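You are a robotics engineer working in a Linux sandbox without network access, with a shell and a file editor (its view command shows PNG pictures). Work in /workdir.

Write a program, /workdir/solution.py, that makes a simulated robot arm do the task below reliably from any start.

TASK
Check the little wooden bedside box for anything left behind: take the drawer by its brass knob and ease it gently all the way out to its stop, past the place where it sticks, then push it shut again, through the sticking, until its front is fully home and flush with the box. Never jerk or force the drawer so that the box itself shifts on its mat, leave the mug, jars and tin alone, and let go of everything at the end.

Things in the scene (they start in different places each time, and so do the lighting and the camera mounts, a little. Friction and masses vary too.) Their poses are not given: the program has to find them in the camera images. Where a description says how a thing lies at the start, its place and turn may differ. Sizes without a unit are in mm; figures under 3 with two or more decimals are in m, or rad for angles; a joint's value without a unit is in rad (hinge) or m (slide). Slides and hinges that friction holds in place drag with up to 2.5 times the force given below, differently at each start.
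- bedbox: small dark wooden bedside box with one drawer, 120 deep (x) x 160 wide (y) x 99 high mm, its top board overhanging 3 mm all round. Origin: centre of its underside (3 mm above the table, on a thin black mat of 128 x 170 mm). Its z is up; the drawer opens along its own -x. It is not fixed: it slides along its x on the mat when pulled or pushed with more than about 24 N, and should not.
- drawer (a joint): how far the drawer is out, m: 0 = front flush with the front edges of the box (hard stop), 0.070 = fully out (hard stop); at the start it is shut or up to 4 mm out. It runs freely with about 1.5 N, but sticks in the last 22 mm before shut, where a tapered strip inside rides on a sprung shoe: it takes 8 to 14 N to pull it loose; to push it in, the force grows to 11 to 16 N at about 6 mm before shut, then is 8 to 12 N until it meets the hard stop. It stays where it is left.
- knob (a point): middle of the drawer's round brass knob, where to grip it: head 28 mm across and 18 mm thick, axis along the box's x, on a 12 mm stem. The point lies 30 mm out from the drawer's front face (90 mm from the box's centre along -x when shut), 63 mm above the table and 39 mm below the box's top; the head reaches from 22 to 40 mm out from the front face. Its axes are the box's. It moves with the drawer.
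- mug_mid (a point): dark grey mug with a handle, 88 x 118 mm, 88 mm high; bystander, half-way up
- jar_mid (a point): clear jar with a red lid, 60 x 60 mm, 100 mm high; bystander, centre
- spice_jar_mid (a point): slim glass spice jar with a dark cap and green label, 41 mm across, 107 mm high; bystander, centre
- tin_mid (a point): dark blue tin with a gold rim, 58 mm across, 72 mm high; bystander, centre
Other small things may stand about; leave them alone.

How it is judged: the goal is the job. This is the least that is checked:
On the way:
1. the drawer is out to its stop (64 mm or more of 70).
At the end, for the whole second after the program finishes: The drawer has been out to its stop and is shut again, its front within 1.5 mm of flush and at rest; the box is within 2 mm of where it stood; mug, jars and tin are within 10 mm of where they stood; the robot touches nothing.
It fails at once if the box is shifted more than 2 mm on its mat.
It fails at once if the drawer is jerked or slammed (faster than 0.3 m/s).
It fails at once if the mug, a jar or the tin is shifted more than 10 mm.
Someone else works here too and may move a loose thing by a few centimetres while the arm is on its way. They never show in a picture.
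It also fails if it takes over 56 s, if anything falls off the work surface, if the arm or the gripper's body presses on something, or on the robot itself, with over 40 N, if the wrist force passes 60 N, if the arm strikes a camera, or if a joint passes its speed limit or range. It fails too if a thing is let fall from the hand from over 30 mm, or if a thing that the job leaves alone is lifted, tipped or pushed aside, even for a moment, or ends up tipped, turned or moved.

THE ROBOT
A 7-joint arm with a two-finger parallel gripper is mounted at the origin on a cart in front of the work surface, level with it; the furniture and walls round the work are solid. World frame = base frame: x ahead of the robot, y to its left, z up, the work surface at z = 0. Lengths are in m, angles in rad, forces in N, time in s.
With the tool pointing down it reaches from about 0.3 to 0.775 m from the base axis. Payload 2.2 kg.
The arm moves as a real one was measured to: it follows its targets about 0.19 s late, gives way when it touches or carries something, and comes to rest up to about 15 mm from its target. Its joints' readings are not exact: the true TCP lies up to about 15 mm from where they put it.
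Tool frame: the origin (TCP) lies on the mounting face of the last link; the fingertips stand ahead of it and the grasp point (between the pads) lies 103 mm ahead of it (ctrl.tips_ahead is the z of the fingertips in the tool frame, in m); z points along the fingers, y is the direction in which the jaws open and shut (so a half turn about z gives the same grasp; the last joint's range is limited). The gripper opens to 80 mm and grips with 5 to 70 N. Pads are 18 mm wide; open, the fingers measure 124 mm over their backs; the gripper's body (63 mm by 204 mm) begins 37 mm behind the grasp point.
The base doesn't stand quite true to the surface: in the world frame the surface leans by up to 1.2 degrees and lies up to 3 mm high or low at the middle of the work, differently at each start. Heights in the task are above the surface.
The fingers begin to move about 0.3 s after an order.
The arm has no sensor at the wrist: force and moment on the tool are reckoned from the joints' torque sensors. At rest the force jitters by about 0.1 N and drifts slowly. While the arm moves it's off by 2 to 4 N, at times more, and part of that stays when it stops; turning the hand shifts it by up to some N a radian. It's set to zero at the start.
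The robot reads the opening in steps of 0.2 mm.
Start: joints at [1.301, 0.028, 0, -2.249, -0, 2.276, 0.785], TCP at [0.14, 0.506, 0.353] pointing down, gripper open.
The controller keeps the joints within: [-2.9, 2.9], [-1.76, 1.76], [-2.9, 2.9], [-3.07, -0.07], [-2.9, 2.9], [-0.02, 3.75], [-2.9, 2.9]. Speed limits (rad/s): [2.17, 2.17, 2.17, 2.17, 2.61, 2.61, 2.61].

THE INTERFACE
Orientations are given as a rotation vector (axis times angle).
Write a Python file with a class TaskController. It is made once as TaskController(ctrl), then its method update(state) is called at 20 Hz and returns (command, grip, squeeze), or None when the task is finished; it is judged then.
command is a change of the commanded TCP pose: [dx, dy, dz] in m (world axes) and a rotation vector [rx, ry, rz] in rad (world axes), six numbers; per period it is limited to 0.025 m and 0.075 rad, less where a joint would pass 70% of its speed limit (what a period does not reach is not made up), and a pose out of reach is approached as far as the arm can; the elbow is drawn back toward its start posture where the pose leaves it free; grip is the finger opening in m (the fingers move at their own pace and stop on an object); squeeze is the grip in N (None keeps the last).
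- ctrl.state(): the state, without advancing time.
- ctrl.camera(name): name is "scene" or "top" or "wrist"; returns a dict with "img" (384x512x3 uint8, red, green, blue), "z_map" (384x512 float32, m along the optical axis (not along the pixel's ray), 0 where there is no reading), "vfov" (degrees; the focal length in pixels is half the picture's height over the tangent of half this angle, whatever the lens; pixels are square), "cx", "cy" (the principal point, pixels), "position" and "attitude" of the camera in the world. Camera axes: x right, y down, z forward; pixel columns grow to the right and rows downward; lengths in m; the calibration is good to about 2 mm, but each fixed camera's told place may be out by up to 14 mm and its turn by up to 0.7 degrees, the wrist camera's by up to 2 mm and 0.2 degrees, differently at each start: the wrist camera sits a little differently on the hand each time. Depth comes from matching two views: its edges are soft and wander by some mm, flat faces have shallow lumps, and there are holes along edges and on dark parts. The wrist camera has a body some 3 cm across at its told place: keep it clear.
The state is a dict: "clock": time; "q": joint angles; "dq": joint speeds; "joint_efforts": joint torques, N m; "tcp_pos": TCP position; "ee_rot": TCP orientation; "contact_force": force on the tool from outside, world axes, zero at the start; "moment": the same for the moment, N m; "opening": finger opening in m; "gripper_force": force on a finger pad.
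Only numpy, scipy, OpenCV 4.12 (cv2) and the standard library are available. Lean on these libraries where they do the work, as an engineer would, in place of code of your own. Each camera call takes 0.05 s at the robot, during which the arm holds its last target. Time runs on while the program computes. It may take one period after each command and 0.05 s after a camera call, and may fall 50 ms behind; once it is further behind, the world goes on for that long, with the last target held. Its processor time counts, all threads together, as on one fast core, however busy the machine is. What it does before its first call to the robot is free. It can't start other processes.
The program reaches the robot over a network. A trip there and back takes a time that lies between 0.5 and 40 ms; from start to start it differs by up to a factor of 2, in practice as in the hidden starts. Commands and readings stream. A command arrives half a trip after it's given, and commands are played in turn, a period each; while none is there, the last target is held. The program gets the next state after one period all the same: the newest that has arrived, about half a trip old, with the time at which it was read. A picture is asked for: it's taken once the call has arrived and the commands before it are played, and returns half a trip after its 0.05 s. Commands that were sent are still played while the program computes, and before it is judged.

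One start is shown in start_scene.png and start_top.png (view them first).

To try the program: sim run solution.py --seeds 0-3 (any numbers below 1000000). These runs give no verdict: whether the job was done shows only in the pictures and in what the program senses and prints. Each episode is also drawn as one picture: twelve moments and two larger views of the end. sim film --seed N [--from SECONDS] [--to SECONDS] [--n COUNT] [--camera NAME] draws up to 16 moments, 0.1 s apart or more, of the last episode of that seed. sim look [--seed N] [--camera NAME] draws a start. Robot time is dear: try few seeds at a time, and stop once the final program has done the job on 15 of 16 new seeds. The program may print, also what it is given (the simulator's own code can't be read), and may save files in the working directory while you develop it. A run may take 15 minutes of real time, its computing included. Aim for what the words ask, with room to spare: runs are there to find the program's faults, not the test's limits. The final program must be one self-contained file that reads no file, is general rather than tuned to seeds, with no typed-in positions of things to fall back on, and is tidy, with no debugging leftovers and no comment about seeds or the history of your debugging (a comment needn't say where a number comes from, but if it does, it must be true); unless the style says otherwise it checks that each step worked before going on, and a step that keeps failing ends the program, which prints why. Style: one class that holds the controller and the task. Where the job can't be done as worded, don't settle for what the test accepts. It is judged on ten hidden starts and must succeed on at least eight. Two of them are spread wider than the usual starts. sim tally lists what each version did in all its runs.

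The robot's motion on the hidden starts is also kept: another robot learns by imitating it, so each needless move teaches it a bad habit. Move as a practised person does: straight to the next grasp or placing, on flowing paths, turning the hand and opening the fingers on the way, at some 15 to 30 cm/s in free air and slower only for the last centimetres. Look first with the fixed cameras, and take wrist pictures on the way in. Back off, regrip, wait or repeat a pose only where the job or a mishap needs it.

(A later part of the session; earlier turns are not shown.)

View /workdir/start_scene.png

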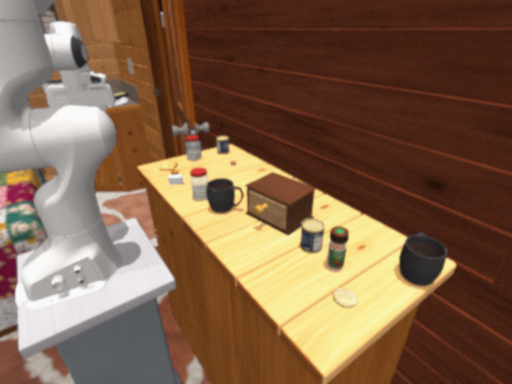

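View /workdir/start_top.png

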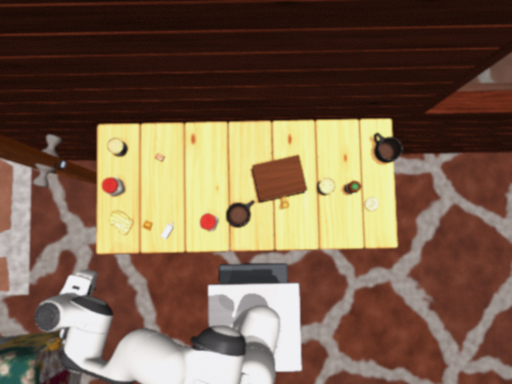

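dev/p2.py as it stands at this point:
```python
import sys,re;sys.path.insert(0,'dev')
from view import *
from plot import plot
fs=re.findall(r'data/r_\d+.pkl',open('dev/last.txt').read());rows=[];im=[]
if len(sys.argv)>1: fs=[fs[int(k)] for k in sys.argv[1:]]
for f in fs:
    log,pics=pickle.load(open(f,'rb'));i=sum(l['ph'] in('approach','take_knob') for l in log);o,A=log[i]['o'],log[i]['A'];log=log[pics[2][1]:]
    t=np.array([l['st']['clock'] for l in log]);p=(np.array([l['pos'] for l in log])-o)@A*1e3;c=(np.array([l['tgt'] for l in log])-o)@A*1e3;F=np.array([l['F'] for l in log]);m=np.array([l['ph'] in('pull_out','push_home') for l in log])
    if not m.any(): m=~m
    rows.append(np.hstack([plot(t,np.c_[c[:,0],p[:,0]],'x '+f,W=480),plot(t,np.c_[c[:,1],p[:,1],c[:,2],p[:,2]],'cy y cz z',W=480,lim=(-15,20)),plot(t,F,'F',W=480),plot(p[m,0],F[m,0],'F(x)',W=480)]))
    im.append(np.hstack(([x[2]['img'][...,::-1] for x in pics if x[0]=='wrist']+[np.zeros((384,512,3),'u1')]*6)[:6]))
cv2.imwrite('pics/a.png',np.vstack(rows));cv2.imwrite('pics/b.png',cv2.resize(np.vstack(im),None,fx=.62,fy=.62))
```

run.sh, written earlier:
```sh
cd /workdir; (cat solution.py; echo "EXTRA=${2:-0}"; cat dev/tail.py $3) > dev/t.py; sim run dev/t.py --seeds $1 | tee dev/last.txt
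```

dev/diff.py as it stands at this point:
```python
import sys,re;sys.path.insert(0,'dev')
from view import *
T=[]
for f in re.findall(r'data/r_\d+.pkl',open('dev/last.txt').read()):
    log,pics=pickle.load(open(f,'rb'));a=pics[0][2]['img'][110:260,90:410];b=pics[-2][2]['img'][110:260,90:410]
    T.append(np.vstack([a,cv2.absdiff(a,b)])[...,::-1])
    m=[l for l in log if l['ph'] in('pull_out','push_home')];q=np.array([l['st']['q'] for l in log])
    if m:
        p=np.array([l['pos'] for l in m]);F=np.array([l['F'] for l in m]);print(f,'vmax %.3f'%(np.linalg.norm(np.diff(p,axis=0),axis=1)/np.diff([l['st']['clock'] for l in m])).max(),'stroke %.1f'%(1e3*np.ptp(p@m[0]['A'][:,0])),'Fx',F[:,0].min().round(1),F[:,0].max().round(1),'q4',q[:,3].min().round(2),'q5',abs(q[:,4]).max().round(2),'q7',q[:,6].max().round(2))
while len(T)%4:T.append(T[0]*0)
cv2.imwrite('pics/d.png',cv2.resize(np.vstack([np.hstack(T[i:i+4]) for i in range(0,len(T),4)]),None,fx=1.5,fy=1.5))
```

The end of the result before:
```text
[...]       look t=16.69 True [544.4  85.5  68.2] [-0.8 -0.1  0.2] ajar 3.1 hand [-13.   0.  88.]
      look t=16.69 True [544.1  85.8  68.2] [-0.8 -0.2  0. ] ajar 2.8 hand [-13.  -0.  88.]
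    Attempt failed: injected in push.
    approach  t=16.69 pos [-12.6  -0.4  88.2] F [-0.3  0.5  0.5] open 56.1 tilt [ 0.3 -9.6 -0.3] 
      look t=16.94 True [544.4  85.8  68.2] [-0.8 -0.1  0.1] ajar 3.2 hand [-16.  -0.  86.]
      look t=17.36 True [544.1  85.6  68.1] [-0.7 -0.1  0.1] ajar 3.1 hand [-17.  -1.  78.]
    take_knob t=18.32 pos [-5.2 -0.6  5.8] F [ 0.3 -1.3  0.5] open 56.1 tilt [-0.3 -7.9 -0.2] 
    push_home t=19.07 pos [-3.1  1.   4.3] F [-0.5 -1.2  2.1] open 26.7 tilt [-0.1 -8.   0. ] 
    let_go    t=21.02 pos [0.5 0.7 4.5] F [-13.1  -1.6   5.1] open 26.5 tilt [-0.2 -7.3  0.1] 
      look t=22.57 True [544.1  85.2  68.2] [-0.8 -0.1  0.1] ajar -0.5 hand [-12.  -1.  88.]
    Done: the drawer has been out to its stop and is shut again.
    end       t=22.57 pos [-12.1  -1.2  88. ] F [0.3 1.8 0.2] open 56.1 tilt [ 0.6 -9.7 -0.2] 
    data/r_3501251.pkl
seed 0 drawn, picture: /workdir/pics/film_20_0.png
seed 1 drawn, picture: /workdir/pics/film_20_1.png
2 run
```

```bash
cd /workdir; cat > dev/sp.py <<'E'
import pickle,numpy as np,re
for f in re.findall(r'data/r_\d+.pkl',open('dev/last.txt').read())[:2]:
    log=[l for l in pickle.load(open(f,'rb'))[0] if l['ph']=='approach'];t=np.array([l['st']['clock'] for l in log]);p=np.array([l['pos'] for l in log])
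    print((np.linalg.norm(np.diff(p,axis=0),axis=1)/np.diff(t)*100).round().astype(int),np.diff(t)[np.diff(t)>.06].round(2))
E
python3 dev/sp.py; bash dev/run.sh 100-105 | grep -v -e approach -e take_knob -e data/ -e drawn -e ' end ' -e printed; python3 dev/diff.py; python3 dev/p2.py
```

View /workdir/pics/d.png

```text
[ 0  0  0  1  2  5  8 12 16 20 24 28 30 31 31 31 30 29 29 28 28 28 28 28
 28 28 28 28 28 28 28 28 28 28 28 28 28 27 27 27 27 28 28 28 28 27 27 27
 27 27 24 19 17 18 20 24 23 20 19 19 19 18 15 12 10  9  9  8  8  8  7  7
  6  5  5  4  3  3  2  0  0  0  0  2  5  9 12 13 15 13 10  8  7  7  7  7
  7  7  7  6  5  5  4  4  3  2  1  1  1  1  0  0  0  1  2  5  8 11 13 12
 10 10  9  9  8  8  7  6  6  5  4  4  3  3] [0.12 0.12 0.12 0.12 4.5  0.27 0.12 0.12 6.7  0.27 0.12 0.12]
[ 0  0  0  1  3  5  9 13 17 21 25 28 30 31 31 30 30 29 29 28 28 28 28 28
 28 28 28 28 28 28 28 28 28 27 27 27 27 27 27 24 20 18 19 21 24 24 21 21
 23 24 21 16 12 10  9  9  9  8  8  7  6  5  5  4  4  3  3  2  0  0  0  0
  2  5  9 12 13 14 13 10  8  8  7  7  7  7  7  6  6  5  4  4  3  3  2  1
  1  1  0  0  0  1  3  6  8 12 13 12 11 10  9  9  8  8  7  6  6  5  4  4
  3  3] [0.11 0.12 0.12 0.12 4.45 0.25 0.12 0.12 6.9  0.25 0.12 0.12]
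seed 100: ran (13.92 s)
  peaks (forces smoothed over 0.04 s; joint_speed as a share of its limit): {'wrist_N': 17.17, 'joint_speed': 0.29}
      look t=2.38 True [449.7  56.7  69.4] [ -0.6  -0.8 -16.2] ajar 3.6 hand [-40.  15. 137.]
      look t=2.79 True [448.1  59.3  68.1] [ -0.5  -0.6 -16.3] ajar 3.4 hand [-15.  -9.  72.]
    pull_out  t=4.47 pos [-2.8  2.1  4.1] F [ 0.8  0.3 -0.2] open 26.7 tilt [ 0.  -8.1  0.1] 
    push_home t=7.62 pos [-70.7   3.8   4.9] F [10.   2.3 -7.3] open 26.5 tilt [-0.  -9.   0.3] 
    let_go    t=10.87 pos [1.3 1.9 4.1] F [-13.1  -1.    9.9] open 26.5 tilt [ 0.3 -7.7  0.3] 
      look t=12.42 True [448.5  59.3  68.4] [ -0.5  -0.7 -16.2] ajar -0.5 hand [-14.   2.  88.]
    Done: the drawer has been out to its stop and is shut again.
seed 101: ran (14.59 s)
  peaks (forces smoothed over 0.04 s; joint_speed as a share of its limit): {'wrist_N': 14.94, 'joint_speed': 0.33}
      look t=2.77 True [515.9 -54.2  70.2] [-1.6 -1.8  4.9] ajar 0.1 hand [-21.  54. 131.]
      look t=3.18 True [514.9 -52.9  68.8] [-1.5 -1.7  4.9] ajar 0.1 hand [-9.  9. 72.]
    pull_out  t=4.85 pos [1.2 2.4 4.1] F [-1.4  5.8  5.2] open 26.7 tilt [ 0.4 -8.2  0.4] 
    push_home t=8.05 pos [-68.8   4.3   4.4] F [ 8.9  3.4 -5.1] open 26.5 tilt [ 0.3 -8.9  0.5] 
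    let_go    t=11.55 pos [1.4 2.2 4.2] F [-13.5   1.3   3.4] open 26.5 tilt [ 0.6 -7.3  0.4] 
      look t=13.10 True [514.8 -53.3  68.9] [-1.5 -1.8  4.7] ajar -0.1 hand [-12.   2.  88.]
    Done: the drawer has been out to its stop and is shut again.
seed 102: ran (14.22 s)
  peaks (forces smoothed over 0.04 s; joint_speed as a share of its limit): {'wrist_N': 15.14, 'joint_speed': 0.25}
      look t=2.42 True [553.2 114.3  69.1] [-0.7 -1.  23.9] ajar 0.9 hand [ -9.  54. 132.]
      look t=2.79 True [551.7 115.6  67.6] [-0.6 -1.  23.9] ajar 0.4 hand [-5. 11. 72.]
    pull_out  t=4.51 pos [0.8 2.  4.1] F [-1.5  0.4  5.2] open 26.7 tilt [ 0.5 -8.2  0.4] 
    push_home t=7.76 pos [-68.7   3.5   4.3] F [10.3  1.1 -3.4] open 26.5 tilt [ 0.5 -9.1  0.2] 
    let_go    t=11.16 pos [1.5 1.7 4.2] F [-13.3   2.2   4.6] open 26.5 tilt [ 0.9 -7.4  0.3] 
      look t=12.71 True [551.9 115.2  67.8] [-0.6 -1.  24.1] ajar -0.2 hand [-12.   2.  88.]
    Done: the drawer has been out to its stop and is shut again.
seed 103: ran (14.01 s)
  peaks (forces smoothed over 0.04 s; joint_speed as a share of its limit): {'wrist_N': 17.71, 'joint_speed': 0.47}
      look t=2.77 True [ 454.7 -114.8   66.8] [-0.8 -1.4 -2.3] ajar 0.5 hand [-24.  85. 132.]
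      look t=3.14 True [ 453.8 -112.8   65.4] [-0.8 -1.2 -1.9] ajar 0.2 hand [-14.  31.  76.]
    pull_out  t=4.76 pos [1.5 2.6 3.3] F [-2.2  1.3  5.2] open 26.7 tilt [ 0.3 -8.1  0.5] 
    push_home t=7.91 pos [-68.4   4.    3.6] F [ 9.7  2.3 -6.7] open 26.5 tilt [ 0.5 -8.7  0.6] 
    let_go    t=10.96 pos [1.4 2.6 3.3] F [-15.4   2.   10.4] open 26.5 tilt [ 0.3 -7.8  0.5] 
      look t=12.51 True [ 453.5 -113.6   65.4] [-0.8 -1.2 -1.9] ajar 0.1 hand [-12.   2.  88.]
    Done: the drawer has been out to its stop and is shut again.
seed 104: ran (14.28 s)
  peaks (forces smoothed over 0.04 s; joint_speed as a share of its limit): {'wrist_N': 15.07, 'joint_speed': 0.25}
      look t=2.39 True [549.6 104.8  71.2] [-0.3 -0.7  3.1] ajar 1.1 hand [-54.  49. 131.]
      look t=2.77 True [548.2 106.5  69.8] [-0.3 -0.5  3.3] ajar 1.0 hand [-27.   8.  75.]
    pull_out  t=4.50 pos [-0.4  1.5  3.8] F [-2.4 -2.   3.4] open 26.7 tilt [ 0.5 -7.9 -0.1] 
    push_home t=7.65 pos [-69.8   3.7   4.4] F [ 7.6  0.7 -4.3] open 26.5 tilt [ 0.5 -9.   0.1] 
    let_go    t=11.15 pos [1.2 1.2 3.9] F [-13.1  -0.9   4.5] open 26.5 tilt [ 0.4 -7.  -0.3] 
      look t=12.75 True [548.7 105.9  69.7] [-0.3 -0.6  3.2] ajar 0.1 hand [-13.   1.  88.]
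    Done: the drawer has been out to its stop and is shut again.
seed 105: ran (14.32 s)
  peaks (forces smoothed over 0.04 s; joint_speed as a share of its limit): {'wrist_N': 13.93, 'joint_speed': 0.25}
      look t=2.44 True [508.6  51.   72.7] [-0.9 -0.5  5.3] ajar 2.2 hand [-18.  71. 134.]
      look t=2.87 True [506.9  52.1  71.4] [-0.8 -0.5  5.7] ajar 2.3 hand [-4. 14. 69.]
    pull_out  t=4.54 pos [-2.8  4.6  4.2] F [-4.4  0.9  6.9] open 26.7 tilt [ 0.6 -8.   0.2] 
    push_home t=7.69 pos [-70.8   6.8   4.8] F [ 9.3  3.  -4.9] open 26.5 tilt [ 0.4 -9.   0.3] 
    let_go    t=11.19 pos [-0.1  4.2  4.4] F [-13.1   1.3   4.8] open 26.5 tilt [ 0.5 -7.2  0.3] 
      look t=12.79 True [506.7  52.7  71.6] [-0.8 -0.4  5.8] ajar -0.4 hand [-12.   1.  88.]
    Done: the drawer has been out to its stop and is shut again.
6 run
data/r_3140233.pkl vmax 0.049 stroke 71.9 Fx -12.7 10.2 q4 -2.82 q5 0.27 q7 1.55
data/r_2683561.pkl vmax 0.050 stroke 70.2 Fx -13.2 9.2 q4 -2.66 q5 0.3 q7 1.09
data/r_3336504.pkl vmax 0.046 stroke 70.2 Fx -13.1 11.0 q4 -2.51 q5 0.28 q7 0.87
data/r_2935143.pkl vmax 0.047 stroke 70.0 Fx -14.6 11.2 q4 -2.8 q5 0.46 q7 1.2
data/r_3149704.pkl vmax 0.047 stroke 71.0 Fx -13.0 11.2 q4 -2.53 q5 0.15 q7 1.17
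data/r_3323228.pkl vmax 0.047 stroke 70.7 Fx -13.0 9.7 q4 -2.69 q5 0.19 q7 1.14
```

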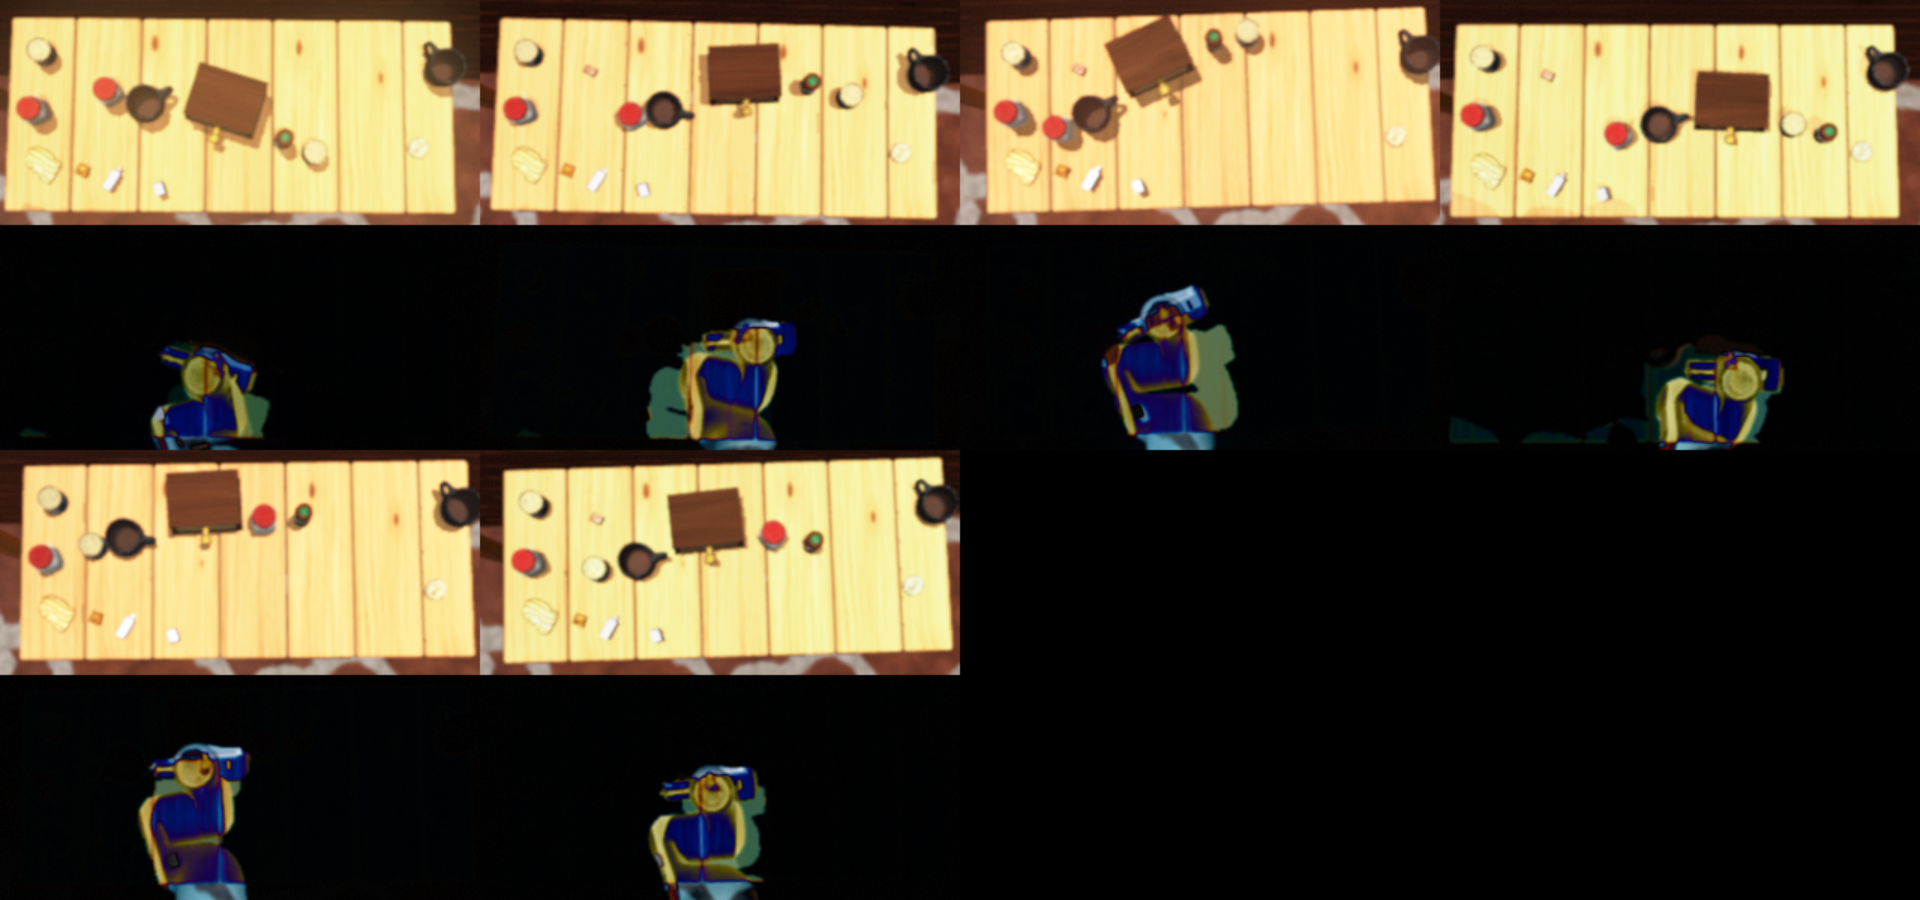

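```bash
cd /workdir; cat > dev/cl.py <<'E'
import pickle,numpy as np,re
for f in re.findall(r'data/r_\d+.pkl',open('dev/last.txt').read()):
    L=pickle.load(open(f,'rb'))[0];log=[l for l in L if l['ph']=='approach'];o,A=log[-1]['o'],log[-1]['A'];p=(np.array([l['pos'] for l in log])-o)@A*1e3
    print(f,'top err',((log[0]['o']-o)*1e3).round(),[p[np.argmax(p[:,2]<z)].round().tolist() for z in(50,35,23)],'box shift %.1f'%((L[-1]['o']-o)@A[:,0]*1e3))
E
python3 dev/cl.py; sed -n 1,235p solution.py
```

```text
data/r_3140233.pkl top err [-14. -26.  -5.] [[-11.0, -3.0, 46.0], [-9.0, -1.0, 34.0], [-7.0, -1.0, 21.0]] box shift 0.3
data/r_2683561.pkl top err [-2. -1. -6.] [[-7.0, 3.0, 46.0], [-5.0, 2.0, 35.0], [-4.0, 2.0, 21.0]] box shift -0.1
data/r_3336504.pkl top err [ 4. 11. -5.] [[-7.0, 2.0, 48.0], [-6.0, 2.0, 33.0], [-5.0, 2.0, 23.0]] box shift -0.0
data/r_2935143.pkl top err [-7. 31. -2.] [[-7.0, 3.0, 46.0], [-5.0, 3.0, 33.0], [-3.0, 3.0, 22.0]] box shift -0.3
data/r_3149704.pkl top err [-25.   6.  -7.] [[-11.0, -1.0, 49.0], [-8.0, -0.0, 33.0], [-6.0, 0.0, 22.0]] box shift 0.5
data/r_3323228.pkl top err [ 7. 23. -8.] [[-4.0, -0.0, 46.0], [-4.0, 1.0, 35.0], [-5.0, 2.0, 21.0]] box shift -0.2
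"""Ease the bedside box's drawer out to its stop by the knob, then push it home.

The box is found from above and measured again by the wrist camera on the way in.
The knob is pinched from above and the drawer is moved under a force limit; each
stop is known by the hand stalling under load. A last picture checks the result.

The "box frame" has the box's axes (x into the box, z up); its origin is the knob
point of the shut drawer.
"""
import itertools

import cv2
import numpy as np
from scipy import ndimage
from scipy.interpolate import BPoly
from scipy.spatial.transform import Rotation

DT = 0.05
ATTEMPTS = 3
LAST_START = 30.0            # s, no attempt begins later
STROKE_STEPS = 200           # periods allowed for one pull or push

# The box, m
TOP_SIZE = np.array([0.126, 0.166])
TOP_HEIGHT = 0.102           # above the table
KNOB_HEIGHT = 0.063
TOP_ABOVE_KNOB = TOP_HEIGHT - KNOB_HEIGHT
KNOB_TO_CENTRE = 0.090
KNOB_TO_EDGE = 0.027         # to the front edge of the top board
HEAD_MIDDLE = -0.001         # x of the middle of the knob's head
HEAD_DIAMETER = 0.028
STROKE = 0.070
STICKY = 0.022
FLUSH = 0.001

# The hand and arm
GRASP_POINT = np.array([0.0, 0.0, 0.103])
BODY_CORNER = np.array([0.0315, 0.102, -0.037])   # from the grasp point, tool axes
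GRIP_HEIGHT = 0.003          # above the knob's axis, so that the body clears the top board
LEAN = 8                     # degrees, fingers toward the box
OPEN = 0.056
TOUCH, SQUEEZE = 10.0, 50.0  # N, while closing and while holding
BUMP_FORCE = 15.0            # N, ends an approach
LAG = 0.3                    # s, from giving a target to reading it back
CRUISE = 0.28                # m/s
ACCELERATION = 0.7           # m/s^2

# Force along the drawer; the box slides at about 24 N
MOST_FORCE = 20.0            # N, through the sticking
LEAST_STICKING = 11.0        # N, on the way in
STOP_FORCE = 6.0             # N, shows that the drawer is against its outer stop
EASE = 0.0025                # m/s of speed for each N left below the limit


class TaskController:
    def __init__(self, ctrl):
        self.ctrl = ctrl
        self.read(ctrl.state())
        self.sent_tcp, self.sent_rot = self.state["tcp_pos"], self.rot
        self.target, self.target_rot = self.pos, self.rot
        self.trim, self.trim_rot = np.zeros(3), np.zeros(3)
        self.trail = []                      # (time, target, target_rot) of past commands
        self.grip, self.squeeze = OPEN, TOUCH
        self.force_zero = np.zeros(3)
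        self.origin = self.axes = None       # the box frame
        self.from_above = None               # the box frame as the top camera sees it
        self.neighbours = np.empty((0, 3))   # points on tall things, in the box frame
        self.ajar = 0.0                      # how far out the drawer was last seen
        self.home = 0.0                      # the hand's x in the box frame when it is shut
        self.tilt = None                     # the hand's orientation in the box frame
        self.sticking = LEAST_STICKING       # the most force that pushing has taken
        self.been_out = False
        self.steps = self.job()

    def update(self, state):
        self.read(state)
        return next(self.steps, None)

    # ------------------------------------------------------------------ the job
    # Each step yields one order a period, and raises RuntimeError if it fails.

    def job(self):
        if not any(self.find_box() for _ in range(ATTEMPTS)):
            print("Stopped: the top camera does not show the box.")
            return
        self.choose_tilt()
        for _ in range(ATTEMPTS):
            fault = None
            try:
                yield from self.approach()
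                yield from self.take_knob()
                if not self.been_out:
                    yield from self.pull_out()
                yield from self.push_home()
            except RuntimeError as error:
                fault = str(error)
            yield from self.let_go()
            seen_fault = self.flush_fault()
            fault = fault or seen_fault
            if not fault:
                print("Done: the drawer has been out to its stop and is shut again.")
                return
            print(f"Attempt failed: {fault}.")
            if self.state["clock"] > LAST_START:
                break
        print(f"Stopped: {fault}.")

    def approach(self):
        """Swing over the knob and come down on it, looking on the way."""
        start, goal = self.target, self.grasp_pose()[0]
        above = goal + [0.0, 0.0, min(0.24, 0.7 * np.linalg.norm(goal - start))]
        via = (start + above) / 2
        via[:2] *= (np.hypot(*start[:2]) + np.hypot(*goal[:2])) / 2 / np.hypot(*via[:2])
        recheck = np.linalg.norm(goal - start) > 0.2
        looks, misses = [0.10, 0.045], 0
        free = self.state["contact_force"]
        for point, rot, left in self.curve([start, via, above, goal], self.grasp_pose):
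            if left > 0.06:
                free = self.state["contact_force"]
                yield self.command(point, rot)
            elif np.linalg.norm(self.state["contact_force"] - free) < BUMP_FORCE:
                yield self.track(point, rot)
            else:
                raise RuntimeError("the hand met something on its way to the knob")
            if recheck and left < 0.18:      # a neighbour may have been moved meanwhile
                recheck = False
                self.note_neighbours(self.scan("top", 1)[2])
                self.choose_tilt()
            elif looks and left < looks[0]:
                if self.measure_box():
                    looks.pop(0)
                elif (misses := misses + 1) > 5:
                    raise RuntimeError("the wrist camera does not show the knob")

        goal, rot = self.grasp_pose()
        for slack in np.linspace(0.003, 0.004, 40):
            if np.abs(self.axes.inv().apply(goal - self.pos)).max() < slack:
                break
            yield self.track(goal, rot)
        else:
            raise RuntimeError("the hand did not reach the knob")

    def take_knob(self):
        """Close lightly on the knob's head, then squeeze; zero the force while still free."""
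        goal, rot = self.grasp_pose()
        self.grip = 0.0
        free = [self.state["contact_force"]]
        for _ in range(40):
            if self.state["opening"] > HEAD_DIAMETER + 0.012:
                free.append(self.state["contact_force"])
                yield self.track(goal, rot)
                continue
            if self.state["gripper_force"] > 0.6 * SQUEEZE and self.holding():
                self.force_zero = np.mean(free[-8:], axis=0)
                self.home = self.in_box_frame(self.pos)[0] + self.ajar
                return
            if self.state["gripper_force"] > 0.3 * TOUCH:
                self.squeeze = min(SQUEEZE, self.squeeze + 15.0)
            yield self.command(goal, rot)
        raise RuntimeError("the fingers did not close on the knob")

    def pull_out(self):
        """Ease through the sticking, run out, and meet the stop slowly."""
        self.squeeze = SQUEEZE
        record = []
        for _ in range(STROKE_STEPS):
            out, pull = self.drawer_out(), self.force()[0]
            record.append((out, pull))
            if out > STROKE - 0.004 and self.stalled(record, STOP_FORCE):
                self.home += STROKE - out
                self.been_out = True
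                return
            if out > STROKE + 0.006:
                raise RuntimeError("the hand went past the drawer's stroke without meeting the stop")
            limit = np.interp(out, [STROKE - 0.025, STROKE - 0.010], [MOST_FORCE, STOP_FORCE + 7.0])
            pace = np.interp(out, [0.004, 0.008, STICKY, STICKY + 0.006, STROKE - 0.028, STROKE - 0.010],
                             [0.035, 0.02, 0.025, 0.045, 0.045, 0.015])
            yield self.slide(-min(pace, EASE * (limit - pull)))
        raise RuntimeError("the drawer does not come out to its stop with a safe force")

    def push_home(self):
        """Push until the drawer stands still under more force than its sticking took."""
        self.squeeze = SQUEEZE
        record = []
        for _ in range(STROKE_STEPS):
            out, push = self.drawer_out(), -self.force()[0]
            record.append((out, push))
            if out > 0.003:
                self.sticking = max(self.sticking, np.mean(record[-3:], axis=0)[1])
            firm = min(self.sticking + 1.5, MOST_FORCE - 2.0)
            if out < 0.002 and self.stalled(record, firm):
                self.sticking = firm         # a second push, if needed, is a little firmer
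                return
            if out < -0.006:
                raise RuntimeError("the hand went past flush without meeting the stop")
            limit = np.interp(out, [0.001, 0.003], [min(firm + 4.0, MOST_FORCE), MOST_FORCE])
            pace = np.interp(out, [0.008, STICKY + 0.005], [0.014, 0.05])
            still_pulling = out > STROKE - 0.002 and push < -4.0
            yield self.slide(0.08 if still_pulling else min(pace, EASE * (limit - push)))
        raise RuntimeError("the drawer does not go home with a safe force")

    def let_go(self):
        """Take the load off the arm, open the fingers and lift to where the knob is in view."""
        start, rest = self.target + self.trim, self.pos + self.axes.apply([-0.002, 0.0, 0.002])
        self.trim = np.zeros(3)
        for step in range(1, 30):
            if step > 3:
                self.grip = OPEN
            yield self.command(start + min(1.0, step / 5) * (rest - start), self.target_rot)
            if step >= 5 and self.state["opening"] > HEAD_DIAMETER + 0.003:
                break
        self.squeeze = TOUCH
        end, rot = self.origin + self.axes.apply([-0.02, 0.0, 0.09]), self.target_rot
        corner = rest + self.axes.apply([-0.015, 0.0, (end[2] - rest[2]) / 2])
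        for point, _, _ in self.curve([rest, corner, end], lambda: (end, rot), arrival=0.08):
            yield self.command(point, rot)
        for _ in range(round(LAG / DT)):
            yield self.command(end, rot)

    def flush_fault(self):
        """What is wrong with the drawer as the wrist camera sees it, if anything."""
        fault = "the wrist camera does not show the shut drawer"
        for _ in range(ATTEMPTS):
            if self.measure_box():
                if self.ajar < FLUSH:
                    return None
                fault = f"the drawer still stands {1000 * self.ajar:.1f} mm out"
        return fault

    def grasp_pose(self):
        offset = [HEAD_MIDDLE - self.ajar, 0.0, GRIP_HEIGHT]
        return self.origin + self.axes.apply(offset), self.axes * self.tilt

    def choose_tilt(self):
        """Lean the hand, and roll it about the knob, to keep its body off tall neighbours."""
```

```bash
cd /workdir; bash dev/run.sh 106-113 | grep -v -e approach -e take_knob -e data/ -e ' end ' -e printed; python3 dev/diff.py; python3 dev/cl.py; sim run solution.py --seeds 114-115; cp pics/film_*_114.png pics/f1.png; cp pics/film_*_115.png pics/f2.png
```

View /workdir/pics/d.png

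View /workdir/pics/f1.png

View /workdir/pics/f2.png

```text
seed 106: ran (14.66 s)
  peaks (forces smoothed over 0.04 s; joint_speed as a share of its limit): {'wrist_N': 14.61, 'joint_speed': 0.3}
      look t=2.73 True [530.4 -19.9  70.6] [ 0.1 -1.7 -9. ] ajar 0.9 hand [-40.  41. 132.]
      look t=3.13 True [529.5 -17.9  69.6] [ 0.2 -1.5 -8.8] ajar 0.9 hand [-14.   2.  71.]
    pull_out  t=4.85 pos [-0.3  2.   4.1] F [-5.  -0.2  6.7] open 26.7 tilt [ 0.4 -8.   0.3] 
    push_home t=8.00 pos [-69.9   4.4   4.5] F [ 9.4  2.8 -7.1] open 26.5 tilt [ 0.3 -9.1  0.3] 
    let_go    t=11.60 pos [1.1 1.7 4.2] F [-12.9  -1.6   4.1] open 26.5 tilt [ 0.3 -7.2  0.2] 
      look t=13.15 True [529.7 -18.4  69.7] [ 0.2 -1.6 -8.7] ajar -0.1 hand [-13.   3.  88.]
    Done: the drawer has been out to its stop and is shut again.
seed 107: ran (13.98 s)
  peaks (forces smoothed over 0.04 s; joint_speed as a share of its limit): {'wrist_N': 17.88, 'joint_speed': 0.38}
      look t=2.77 True [448.  -75.1  68.4] [-1.3 -0.4  8.6] ajar 3.5 hand [-19.  42. 129.]
      look t=3.13 True [447.1 -73.4  67.5] [-1.2 -0.4  8.8] ajar 3.7 hand [-16.   7.  74.]
    pull_out  t=4.80 pos [-1.8  2.8  3.7] F [-0.8  3.   2.2] open 26.7 tilt [ 0.3 -8.1  0.5] 
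    push_home t=7.85 pos [-68.3   3.9   4.2] F [ 9.6  1.  -6.1] open 26.5 tilt [ 0.5 -8.8  0.3] 
    let_go    t=10.95 pos [1.5 2.8 3.7] F [-14.1   1.8  11.3] open 26.5 tilt [ 0.1 -7.8  0.4] 
      look t=12.50 True [447.1 -73.5  67.8] [-1.2 -0.3  8.8] ajar 0.2 hand [-12.   1.  88.]
    Done: the drawer has been out to its stop and is shut again.
seed 108: ran (13.8 s)
  peaks (forces smoothed over 0.04 s; joint_speed as a share of its limit): {'wrist_N': 13.71, 'joint_speed': 0.26}
      look t=2.37 True [517.   88.6  72.6] [-0.4 -2.2  6.1] ajar 2.1 hand [-31.  45. 135.]
      look t=2.78 True [515.5  91.2  71.3] [-0.3 -2.1  6.5] ajar 2.3 hand [-14.   3.  70.]
    pull_out  t=4.50 pos [-1.6  1.8  4.1] F [-5.2 -1.2  5.6] open 26.7 tilt [ 0.4 -8.  -0.1] 
    push_home t=7.50 pos [-69.7   3.9   4.6] F [ 8.1  1.5 -4.8] open 26.5 tilt [ 0.3 -9.   0.1] 
    let_go    t=10.75 pos [0.9 1.6 4.1] F [-13.7  -0.5   5.7] open 26.5 tilt [ 0.4 -7.8  0.1] 
      look t=12.30 True [515.7  90.8  71.5] [-0.3 -2.   6.4] ajar -0.0 hand [-13.   3.  88.]
    Done: the drawer has been out to its stop and is shut again.
seed 109: ran (14.08 s)
  peaks (forces smoothed over 0.04 s; joint_speed as a share of its limit): {'wrist_N': 16.36, 'joint_speed': 0.27}
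      look t=2.53 True [494.7  29.4  71.4] [ -1.5  -2.1 -13.9] ajar 0.6 hand [-42.  19. 133.]
      look t=2.90 True [493.   31.6  70.4] [ -1.3  -1.9 -13.9] ajar 0.5 hand [-18.  -8.  75.]
    pull_out  t=4.57 pos [-0.4  4.1  4.3] F [-2.3  0.3  4.5] open 26.7 tilt [ 0.2 -8.   0.2] 
    push_home t=7.72 pos [-71.1   6.    5.2] F [ 7.1  4.3 -4.9] open 26.5 tilt [ 0.3 -8.9  0.2] 
    let_go    t=11.02 pos [0.5 4.  4.4] F [-14.9   0.4   9.5] open 26.5 tilt [ 0.3 -7.7  0.1] 
      look t=12.57 True [493.4  31.5  70.5] [ -1.3  -1.9 -13.7] ajar 0.2 hand [-14.   3.  88.]
    Done: the drawer has been out to its stop and is shut again.
seed 110: ran (13.81 s)
  peaks (forces smoothed over 0.04 s; joint_speed as a share of its limit): {'wrist_N': 13.49, 'joint_speed': 0.31}
      look t=2.52 True [520.7  24.3  71.9] [-0.7 -2.1  6.8] ajar 3.2 hand [-50.  49. 132.]
      look t=2.89 True [519.6  25.7  70.7] [-0.6 -2.   6.9] ajar 3.1 hand [-31.  10.  76.]
    pull_out  t=4.61 pos [-2.1  1.8  4.1] F [-6.3 -0.2  6.8] open 26.7 tilt [ 0.4 -8.1  0.3] 
    push_home t=7.61 pos [-68.9   3.5   4.5] F [ 8.9  1.  -5.3] open 26.5 tilt [ 0.3 -8.9  0.3] 
    let_go    t=10.76 pos [1.4 1.6 4.1] F [-12.8  -1.3   5.3] open 26.5 tilt [ 0.4 -7.7  0.3] 
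      look t=12.31 True [520.   24.7  70.7] [-0.7 -2.   7.1] ajar -0.1 hand [-13.   3.  88.]
    Done: the drawer has been out to its stop and is shut again.
seed 111: ran (14.38 s)
  peaks (forces smoothed over 0.04 s; joint_speed as a share of its limit): {'wrist_N': 17.66, 'joint_speed': 0.44}
      look t=3.04 True [ 428.6 -160.9   72.5] [-1.6 -0.8 -3.7] ajar 2.2 hand [-22.  49. 128.]
      look t=3.48 True [ 428.1 -158.4   71.6] [-1.4 -0.6 -3.2] ajar 2.3 hand [-11.   6.  71.]
    pull_out  t=5.15 pos [-0.4  2.5  2.5] F [-0.6  1.2  3.1] open 26.7 tilt [ 0.2 -8.1  0.6] 
    push_home t=8.20 pos [-68.6   3.9   2.9] F [ 8.1  0.4 -5.4] open 26.5 tilt [ 0.5 -8.5  0.4] 
    let_go    t=11.25 pos [1.2 2.5 2.5] F [-14.5   3.4  10.6] open 26.5 tilt [ 0.2 -7.8  0.5] 
      look t=12.85 True [ 427.9 -159.3   71.8] [-1.4 -0.6 -3.4] ajar 0.4 hand [-12.   2.  88.]
    Done: the drawer has been out to its stop and is shut again.
seed 112: ran (14.88 s)
  peaks (forces smoothed over 0.04 s; joint_speed as a share of its limit): {'wrist_N': 17.19, 'joint_speed': 0.31}
      look t=2.39 True [453.6  18.1  66.4] [  0.1  -2.3 -32.5] ajar 1.2 hand [-54.  51. 142.]
      look t=2.82 True [451.6  20.1  65. ] [  0.1  -2.1 -32.3] ajar 1.3 hand [-12.  14.  76.]
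    pull_out  t=4.60 pos [-1.7  2.7  4. ] F [-4.9 -2.2  8.1] open 26.7 tilt [ 0.1 -8.1  0.2] 
    push_home t=8.05 pos [-72.3   4.7   5. ] F [ 8.9  1.4 -4.8] open 26.5 tilt [-0.1 -9.2  0.2] 
    let_go    t=11.75 pos [0.2 2.7 4.2] F [-14.9  -0.9  10. ] open 26.5 tilt [ 0.5 -7.3  0.3] 
      look t=13.35 True [451.6  20.1  65.1] [  0.1  -2.1 -32.2] ajar 0.2 hand [-15.   4.  87.]
    Done: the drawer has been out to its stop and is shut again.
seed 113: ran (14.54 s)
  peaks (forces smoothed over 0.04 s; joint_speed as a share of its limit): {'wrist_N': 14.43, 'joint_speed': 0.45}
      look t=3.12 True [ 451.  -192.5   71.2] [-0.9 -0.5 -6.5] ajar 0.6 hand [-17.  67. 121.]
      look t=3.48 True [ 450.3 -190.7   69.9] [-0.8 -0.3 -6.6] ajar 0.6 hand [-9. 17. 70.]
    pull_out  t=5.15 pos [1.4 2.3 3.5] F [-1.   1.8  1.9] open 26.7 tilt [ 0.3 -8.2  0.6] 
    push_home t=8.25 pos [-68.2   3.3   3.7] F [ 8.1  3.2 -6.5] open 26.5 tilt [ 0.4 -8.8  0.2] 
    let_go    t=11.50 pos [1.7 2.3 3.5] F [-13.9   2.2   5.1] open 26.5 tilt [ 0.3 -7.8  0.5] 
      look t=13.05 True [ 449.9 -191.4   70. ] [-0.9 -0.4 -6.3] ajar -0.4 hand [-11.   2.  88.]
    Done: the drawer has been out to its stop and is shut again.
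seed 106 drawn, picture: /workdir/pics/film_34_106.png
seed 107 drawn, picture: /workdir/pics/film_34_107.png
seed 108 drawn, picture: /workdir/pics/film_34_108.png
seed 109 drawn, picture: /workdir/pics/film_34_109.png
seed 110 drawn, picture: /workdir/pics/film_34_110.png
seed 111 drawn, picture: /workdir/pics/film_34_111.png
seed 112 drawn, picture: /workdir/pics/film_34_112.png
seed 113 drawn, picture: /workdir/pics/film_34_113.png
8 run
data/r_2690285.pkl vmax 0.050 stroke 71.0 Fx -12.9 9.5 q4 -2.63 q5 0.21 q7 1.25
data/r_3108168.pkl vmax 0.045 stroke 69.9 Fx -14.0 10.2 q4 -2.83 q5 0.46 q7 1.03
data/r_2787092.pkl vmax 0.050 stroke 70.6 Fx -13.7 8.6 q4 -2.66 q5 0.16 q7 1.2
data/r_2911144.pkl vmax 0.053 stroke 71.6 Fx -14.9 8.6 q4 -2.72 q5 0.26 q7 1.49
data/r_2636720.pkl vmax 0.049 stroke 70.3 Fx -14.5 8.9 q4 -2.66 q5 0.27 q7 1.12
data/r_3375182.pkl vmax 0.049 stroke 69.8 Fx -14.2 8.9 q4 -2.82 q5 0.46 q7 1.1
data/r_2776202.pkl vmax 0.046 stroke 72.6 Fx -15.0 10.3 q4 -2.79 q5 0.32 q7 1.86
data/r_3470489.pkl vmax 0.051 stroke 70.0 Fx -14.2 9.7 q4 -2.72 q5 0.45 q7 1.11
data/r_2690285.pkl top err [ -7. -10.  -7.] [[-9.0, 1.0, 45.0], [-7.0, 2.0, 34.0], [-5.0, 1.0, 21.0]] box shift 0.3
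data/r_3108168.pkl top err [-12. -15.  -5.] [[-10.0, 5.0, 50.0], [-7.0, 4.0, 33.0], [-7.0, 2.0, 22.0]] box shift 0.0
data/r_2787092.pkl top err [-11.  -5.  -8.] [[-9.0, -1.0, 46.0], [-7.0, 0.0, 34.0], [-6.0, 1.0, 21.0]] box shift 0.2
data/r_2911144.pkl top err [-17. -19.  -7.] [[-8.0, -2.0, 46.0], [-6.0, -1.0, 34.0], [-5.0, -1.0, 23.0]] box shift 0.4
data/r_2636720.pkl top err [-37.  -5.  -8.] [[-11.0, 2.0, 46.0], [-9.0, 2.0, 32.0], [-7.0, 1.0, 21.0]] box shift 0.3
data/r_3375182.pkl top err [ -8. -19.  -9.] [[-7.0, 5.0, 47.0], [-6.0, 4.0, 35.0], [-5.0, 2.0, 20.0]] box shift -0.1
data/r_2776202.pkl top err [ 2. 21. -2.] [[-2.0, -1.0, 46.0], [-3.0, -2.0, 32.0], [-5.0, -1.0, 22.0]] box shift 0.0
data/r_3470489.pkl top err [ 4.  8. -7.] [[-7.0, 6.0, 47.0], [-5.0, 4.0, 32.0], [-4.0, 3.0, 21.0]] box shift -0.3
seed 114: ran (14.09 s)
  peaks (forces smoothed over 0.04 s; joint_speed as a share of its limit): {'wrist_N': 15.8, 'joint_speed': 0.48}
  printed:
    Done: the drawer has been out to its stop and is shut again.
seed 115: ran (14.08 s)
  peaks (forces smoothed over 0.04 s; joint_speed as a share of its limit): {'wrist_N': 18.07, 'joint_speed': 0.28}
  printed:
    Done: the drawer has been out to its stop and is shut again.
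seed 114 drawn, picture: /workdir/pics/film_36_114.png
seed 115 drawn, picture: /workdir/pics/film_36_115.png
2 run
```

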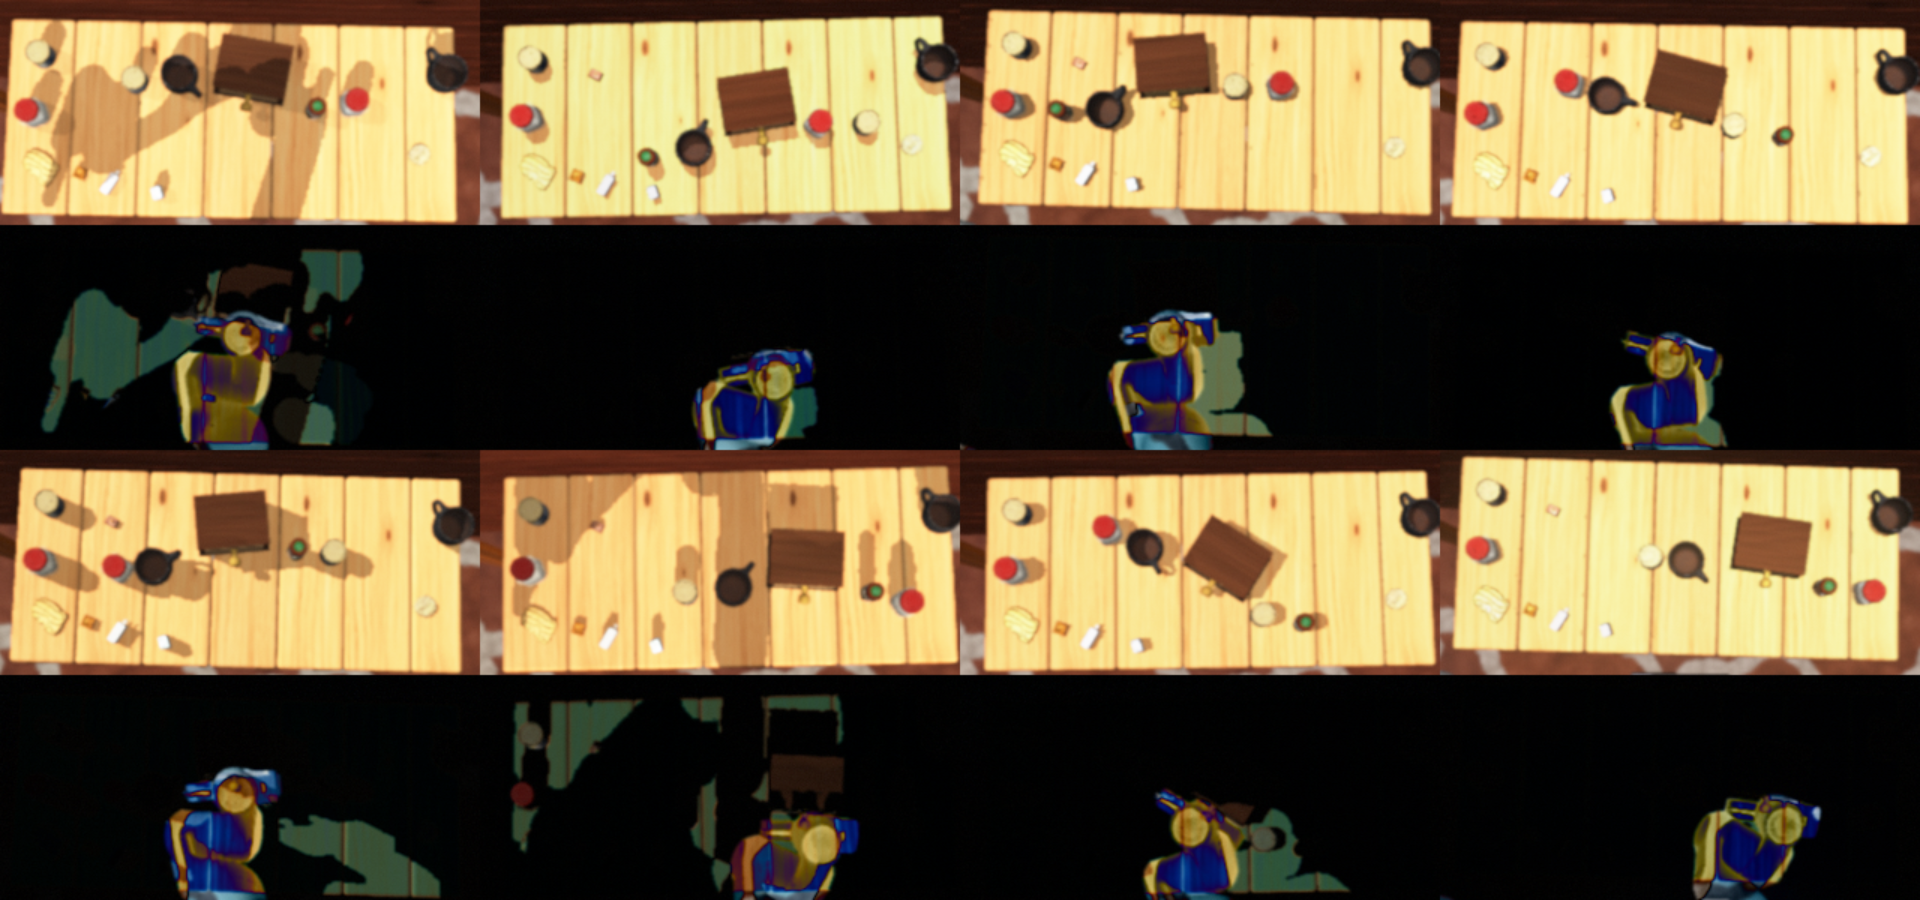

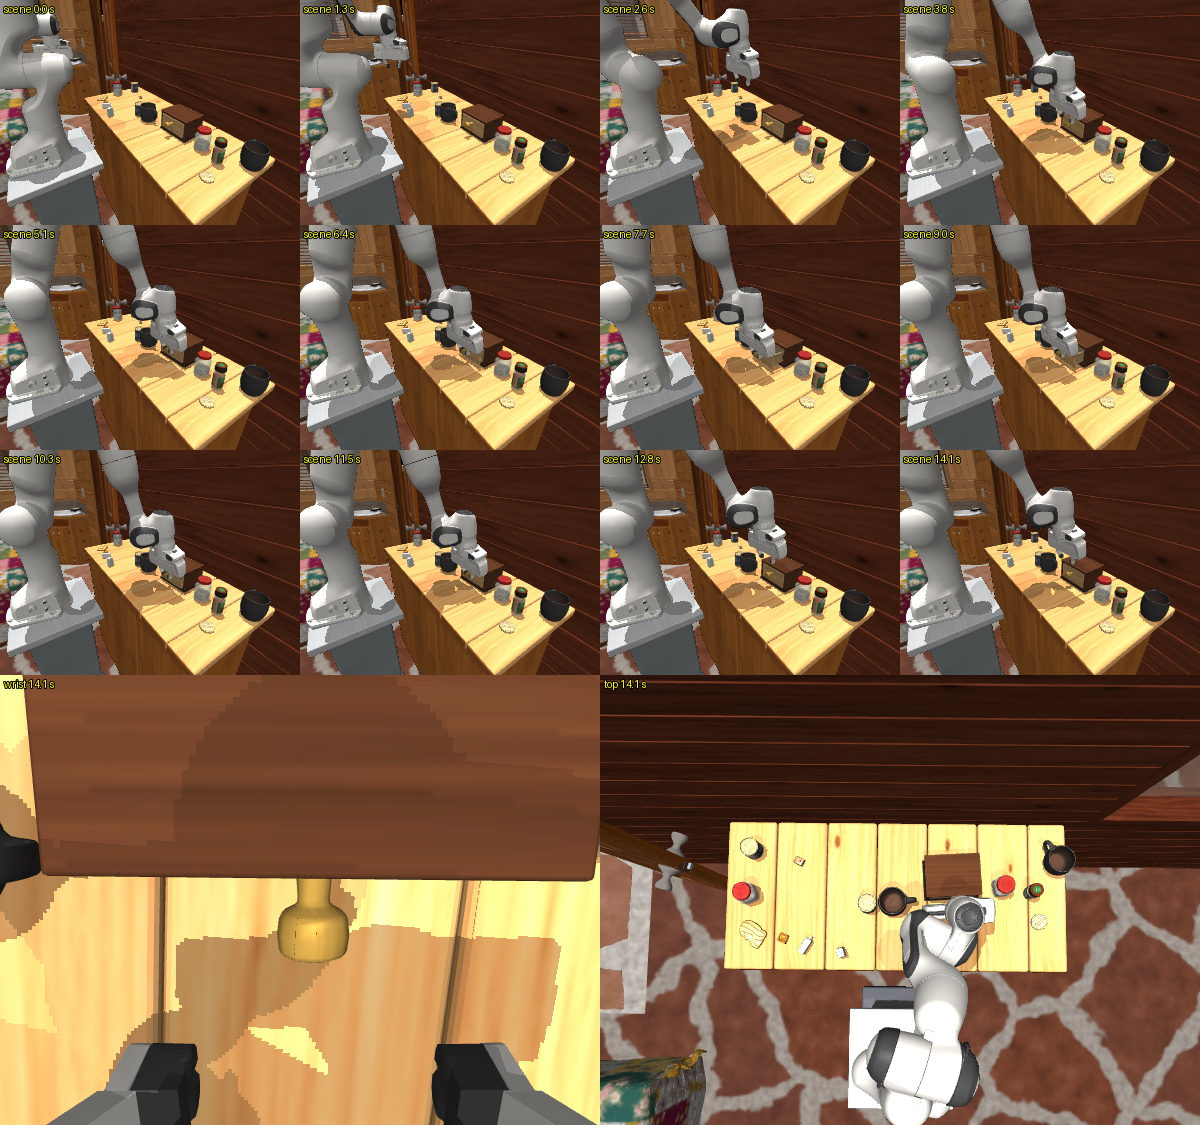

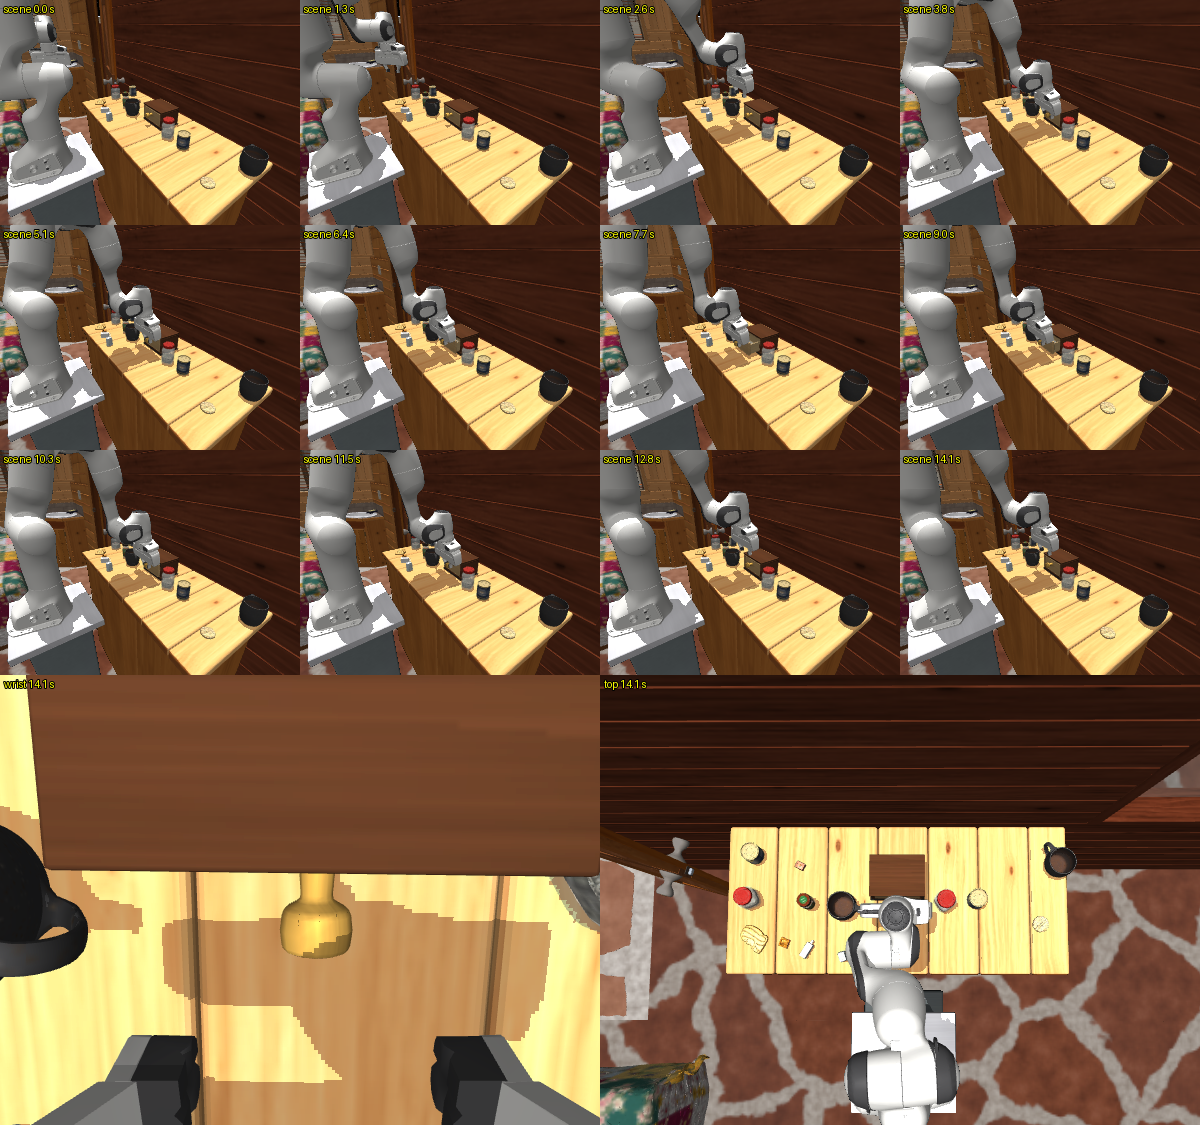

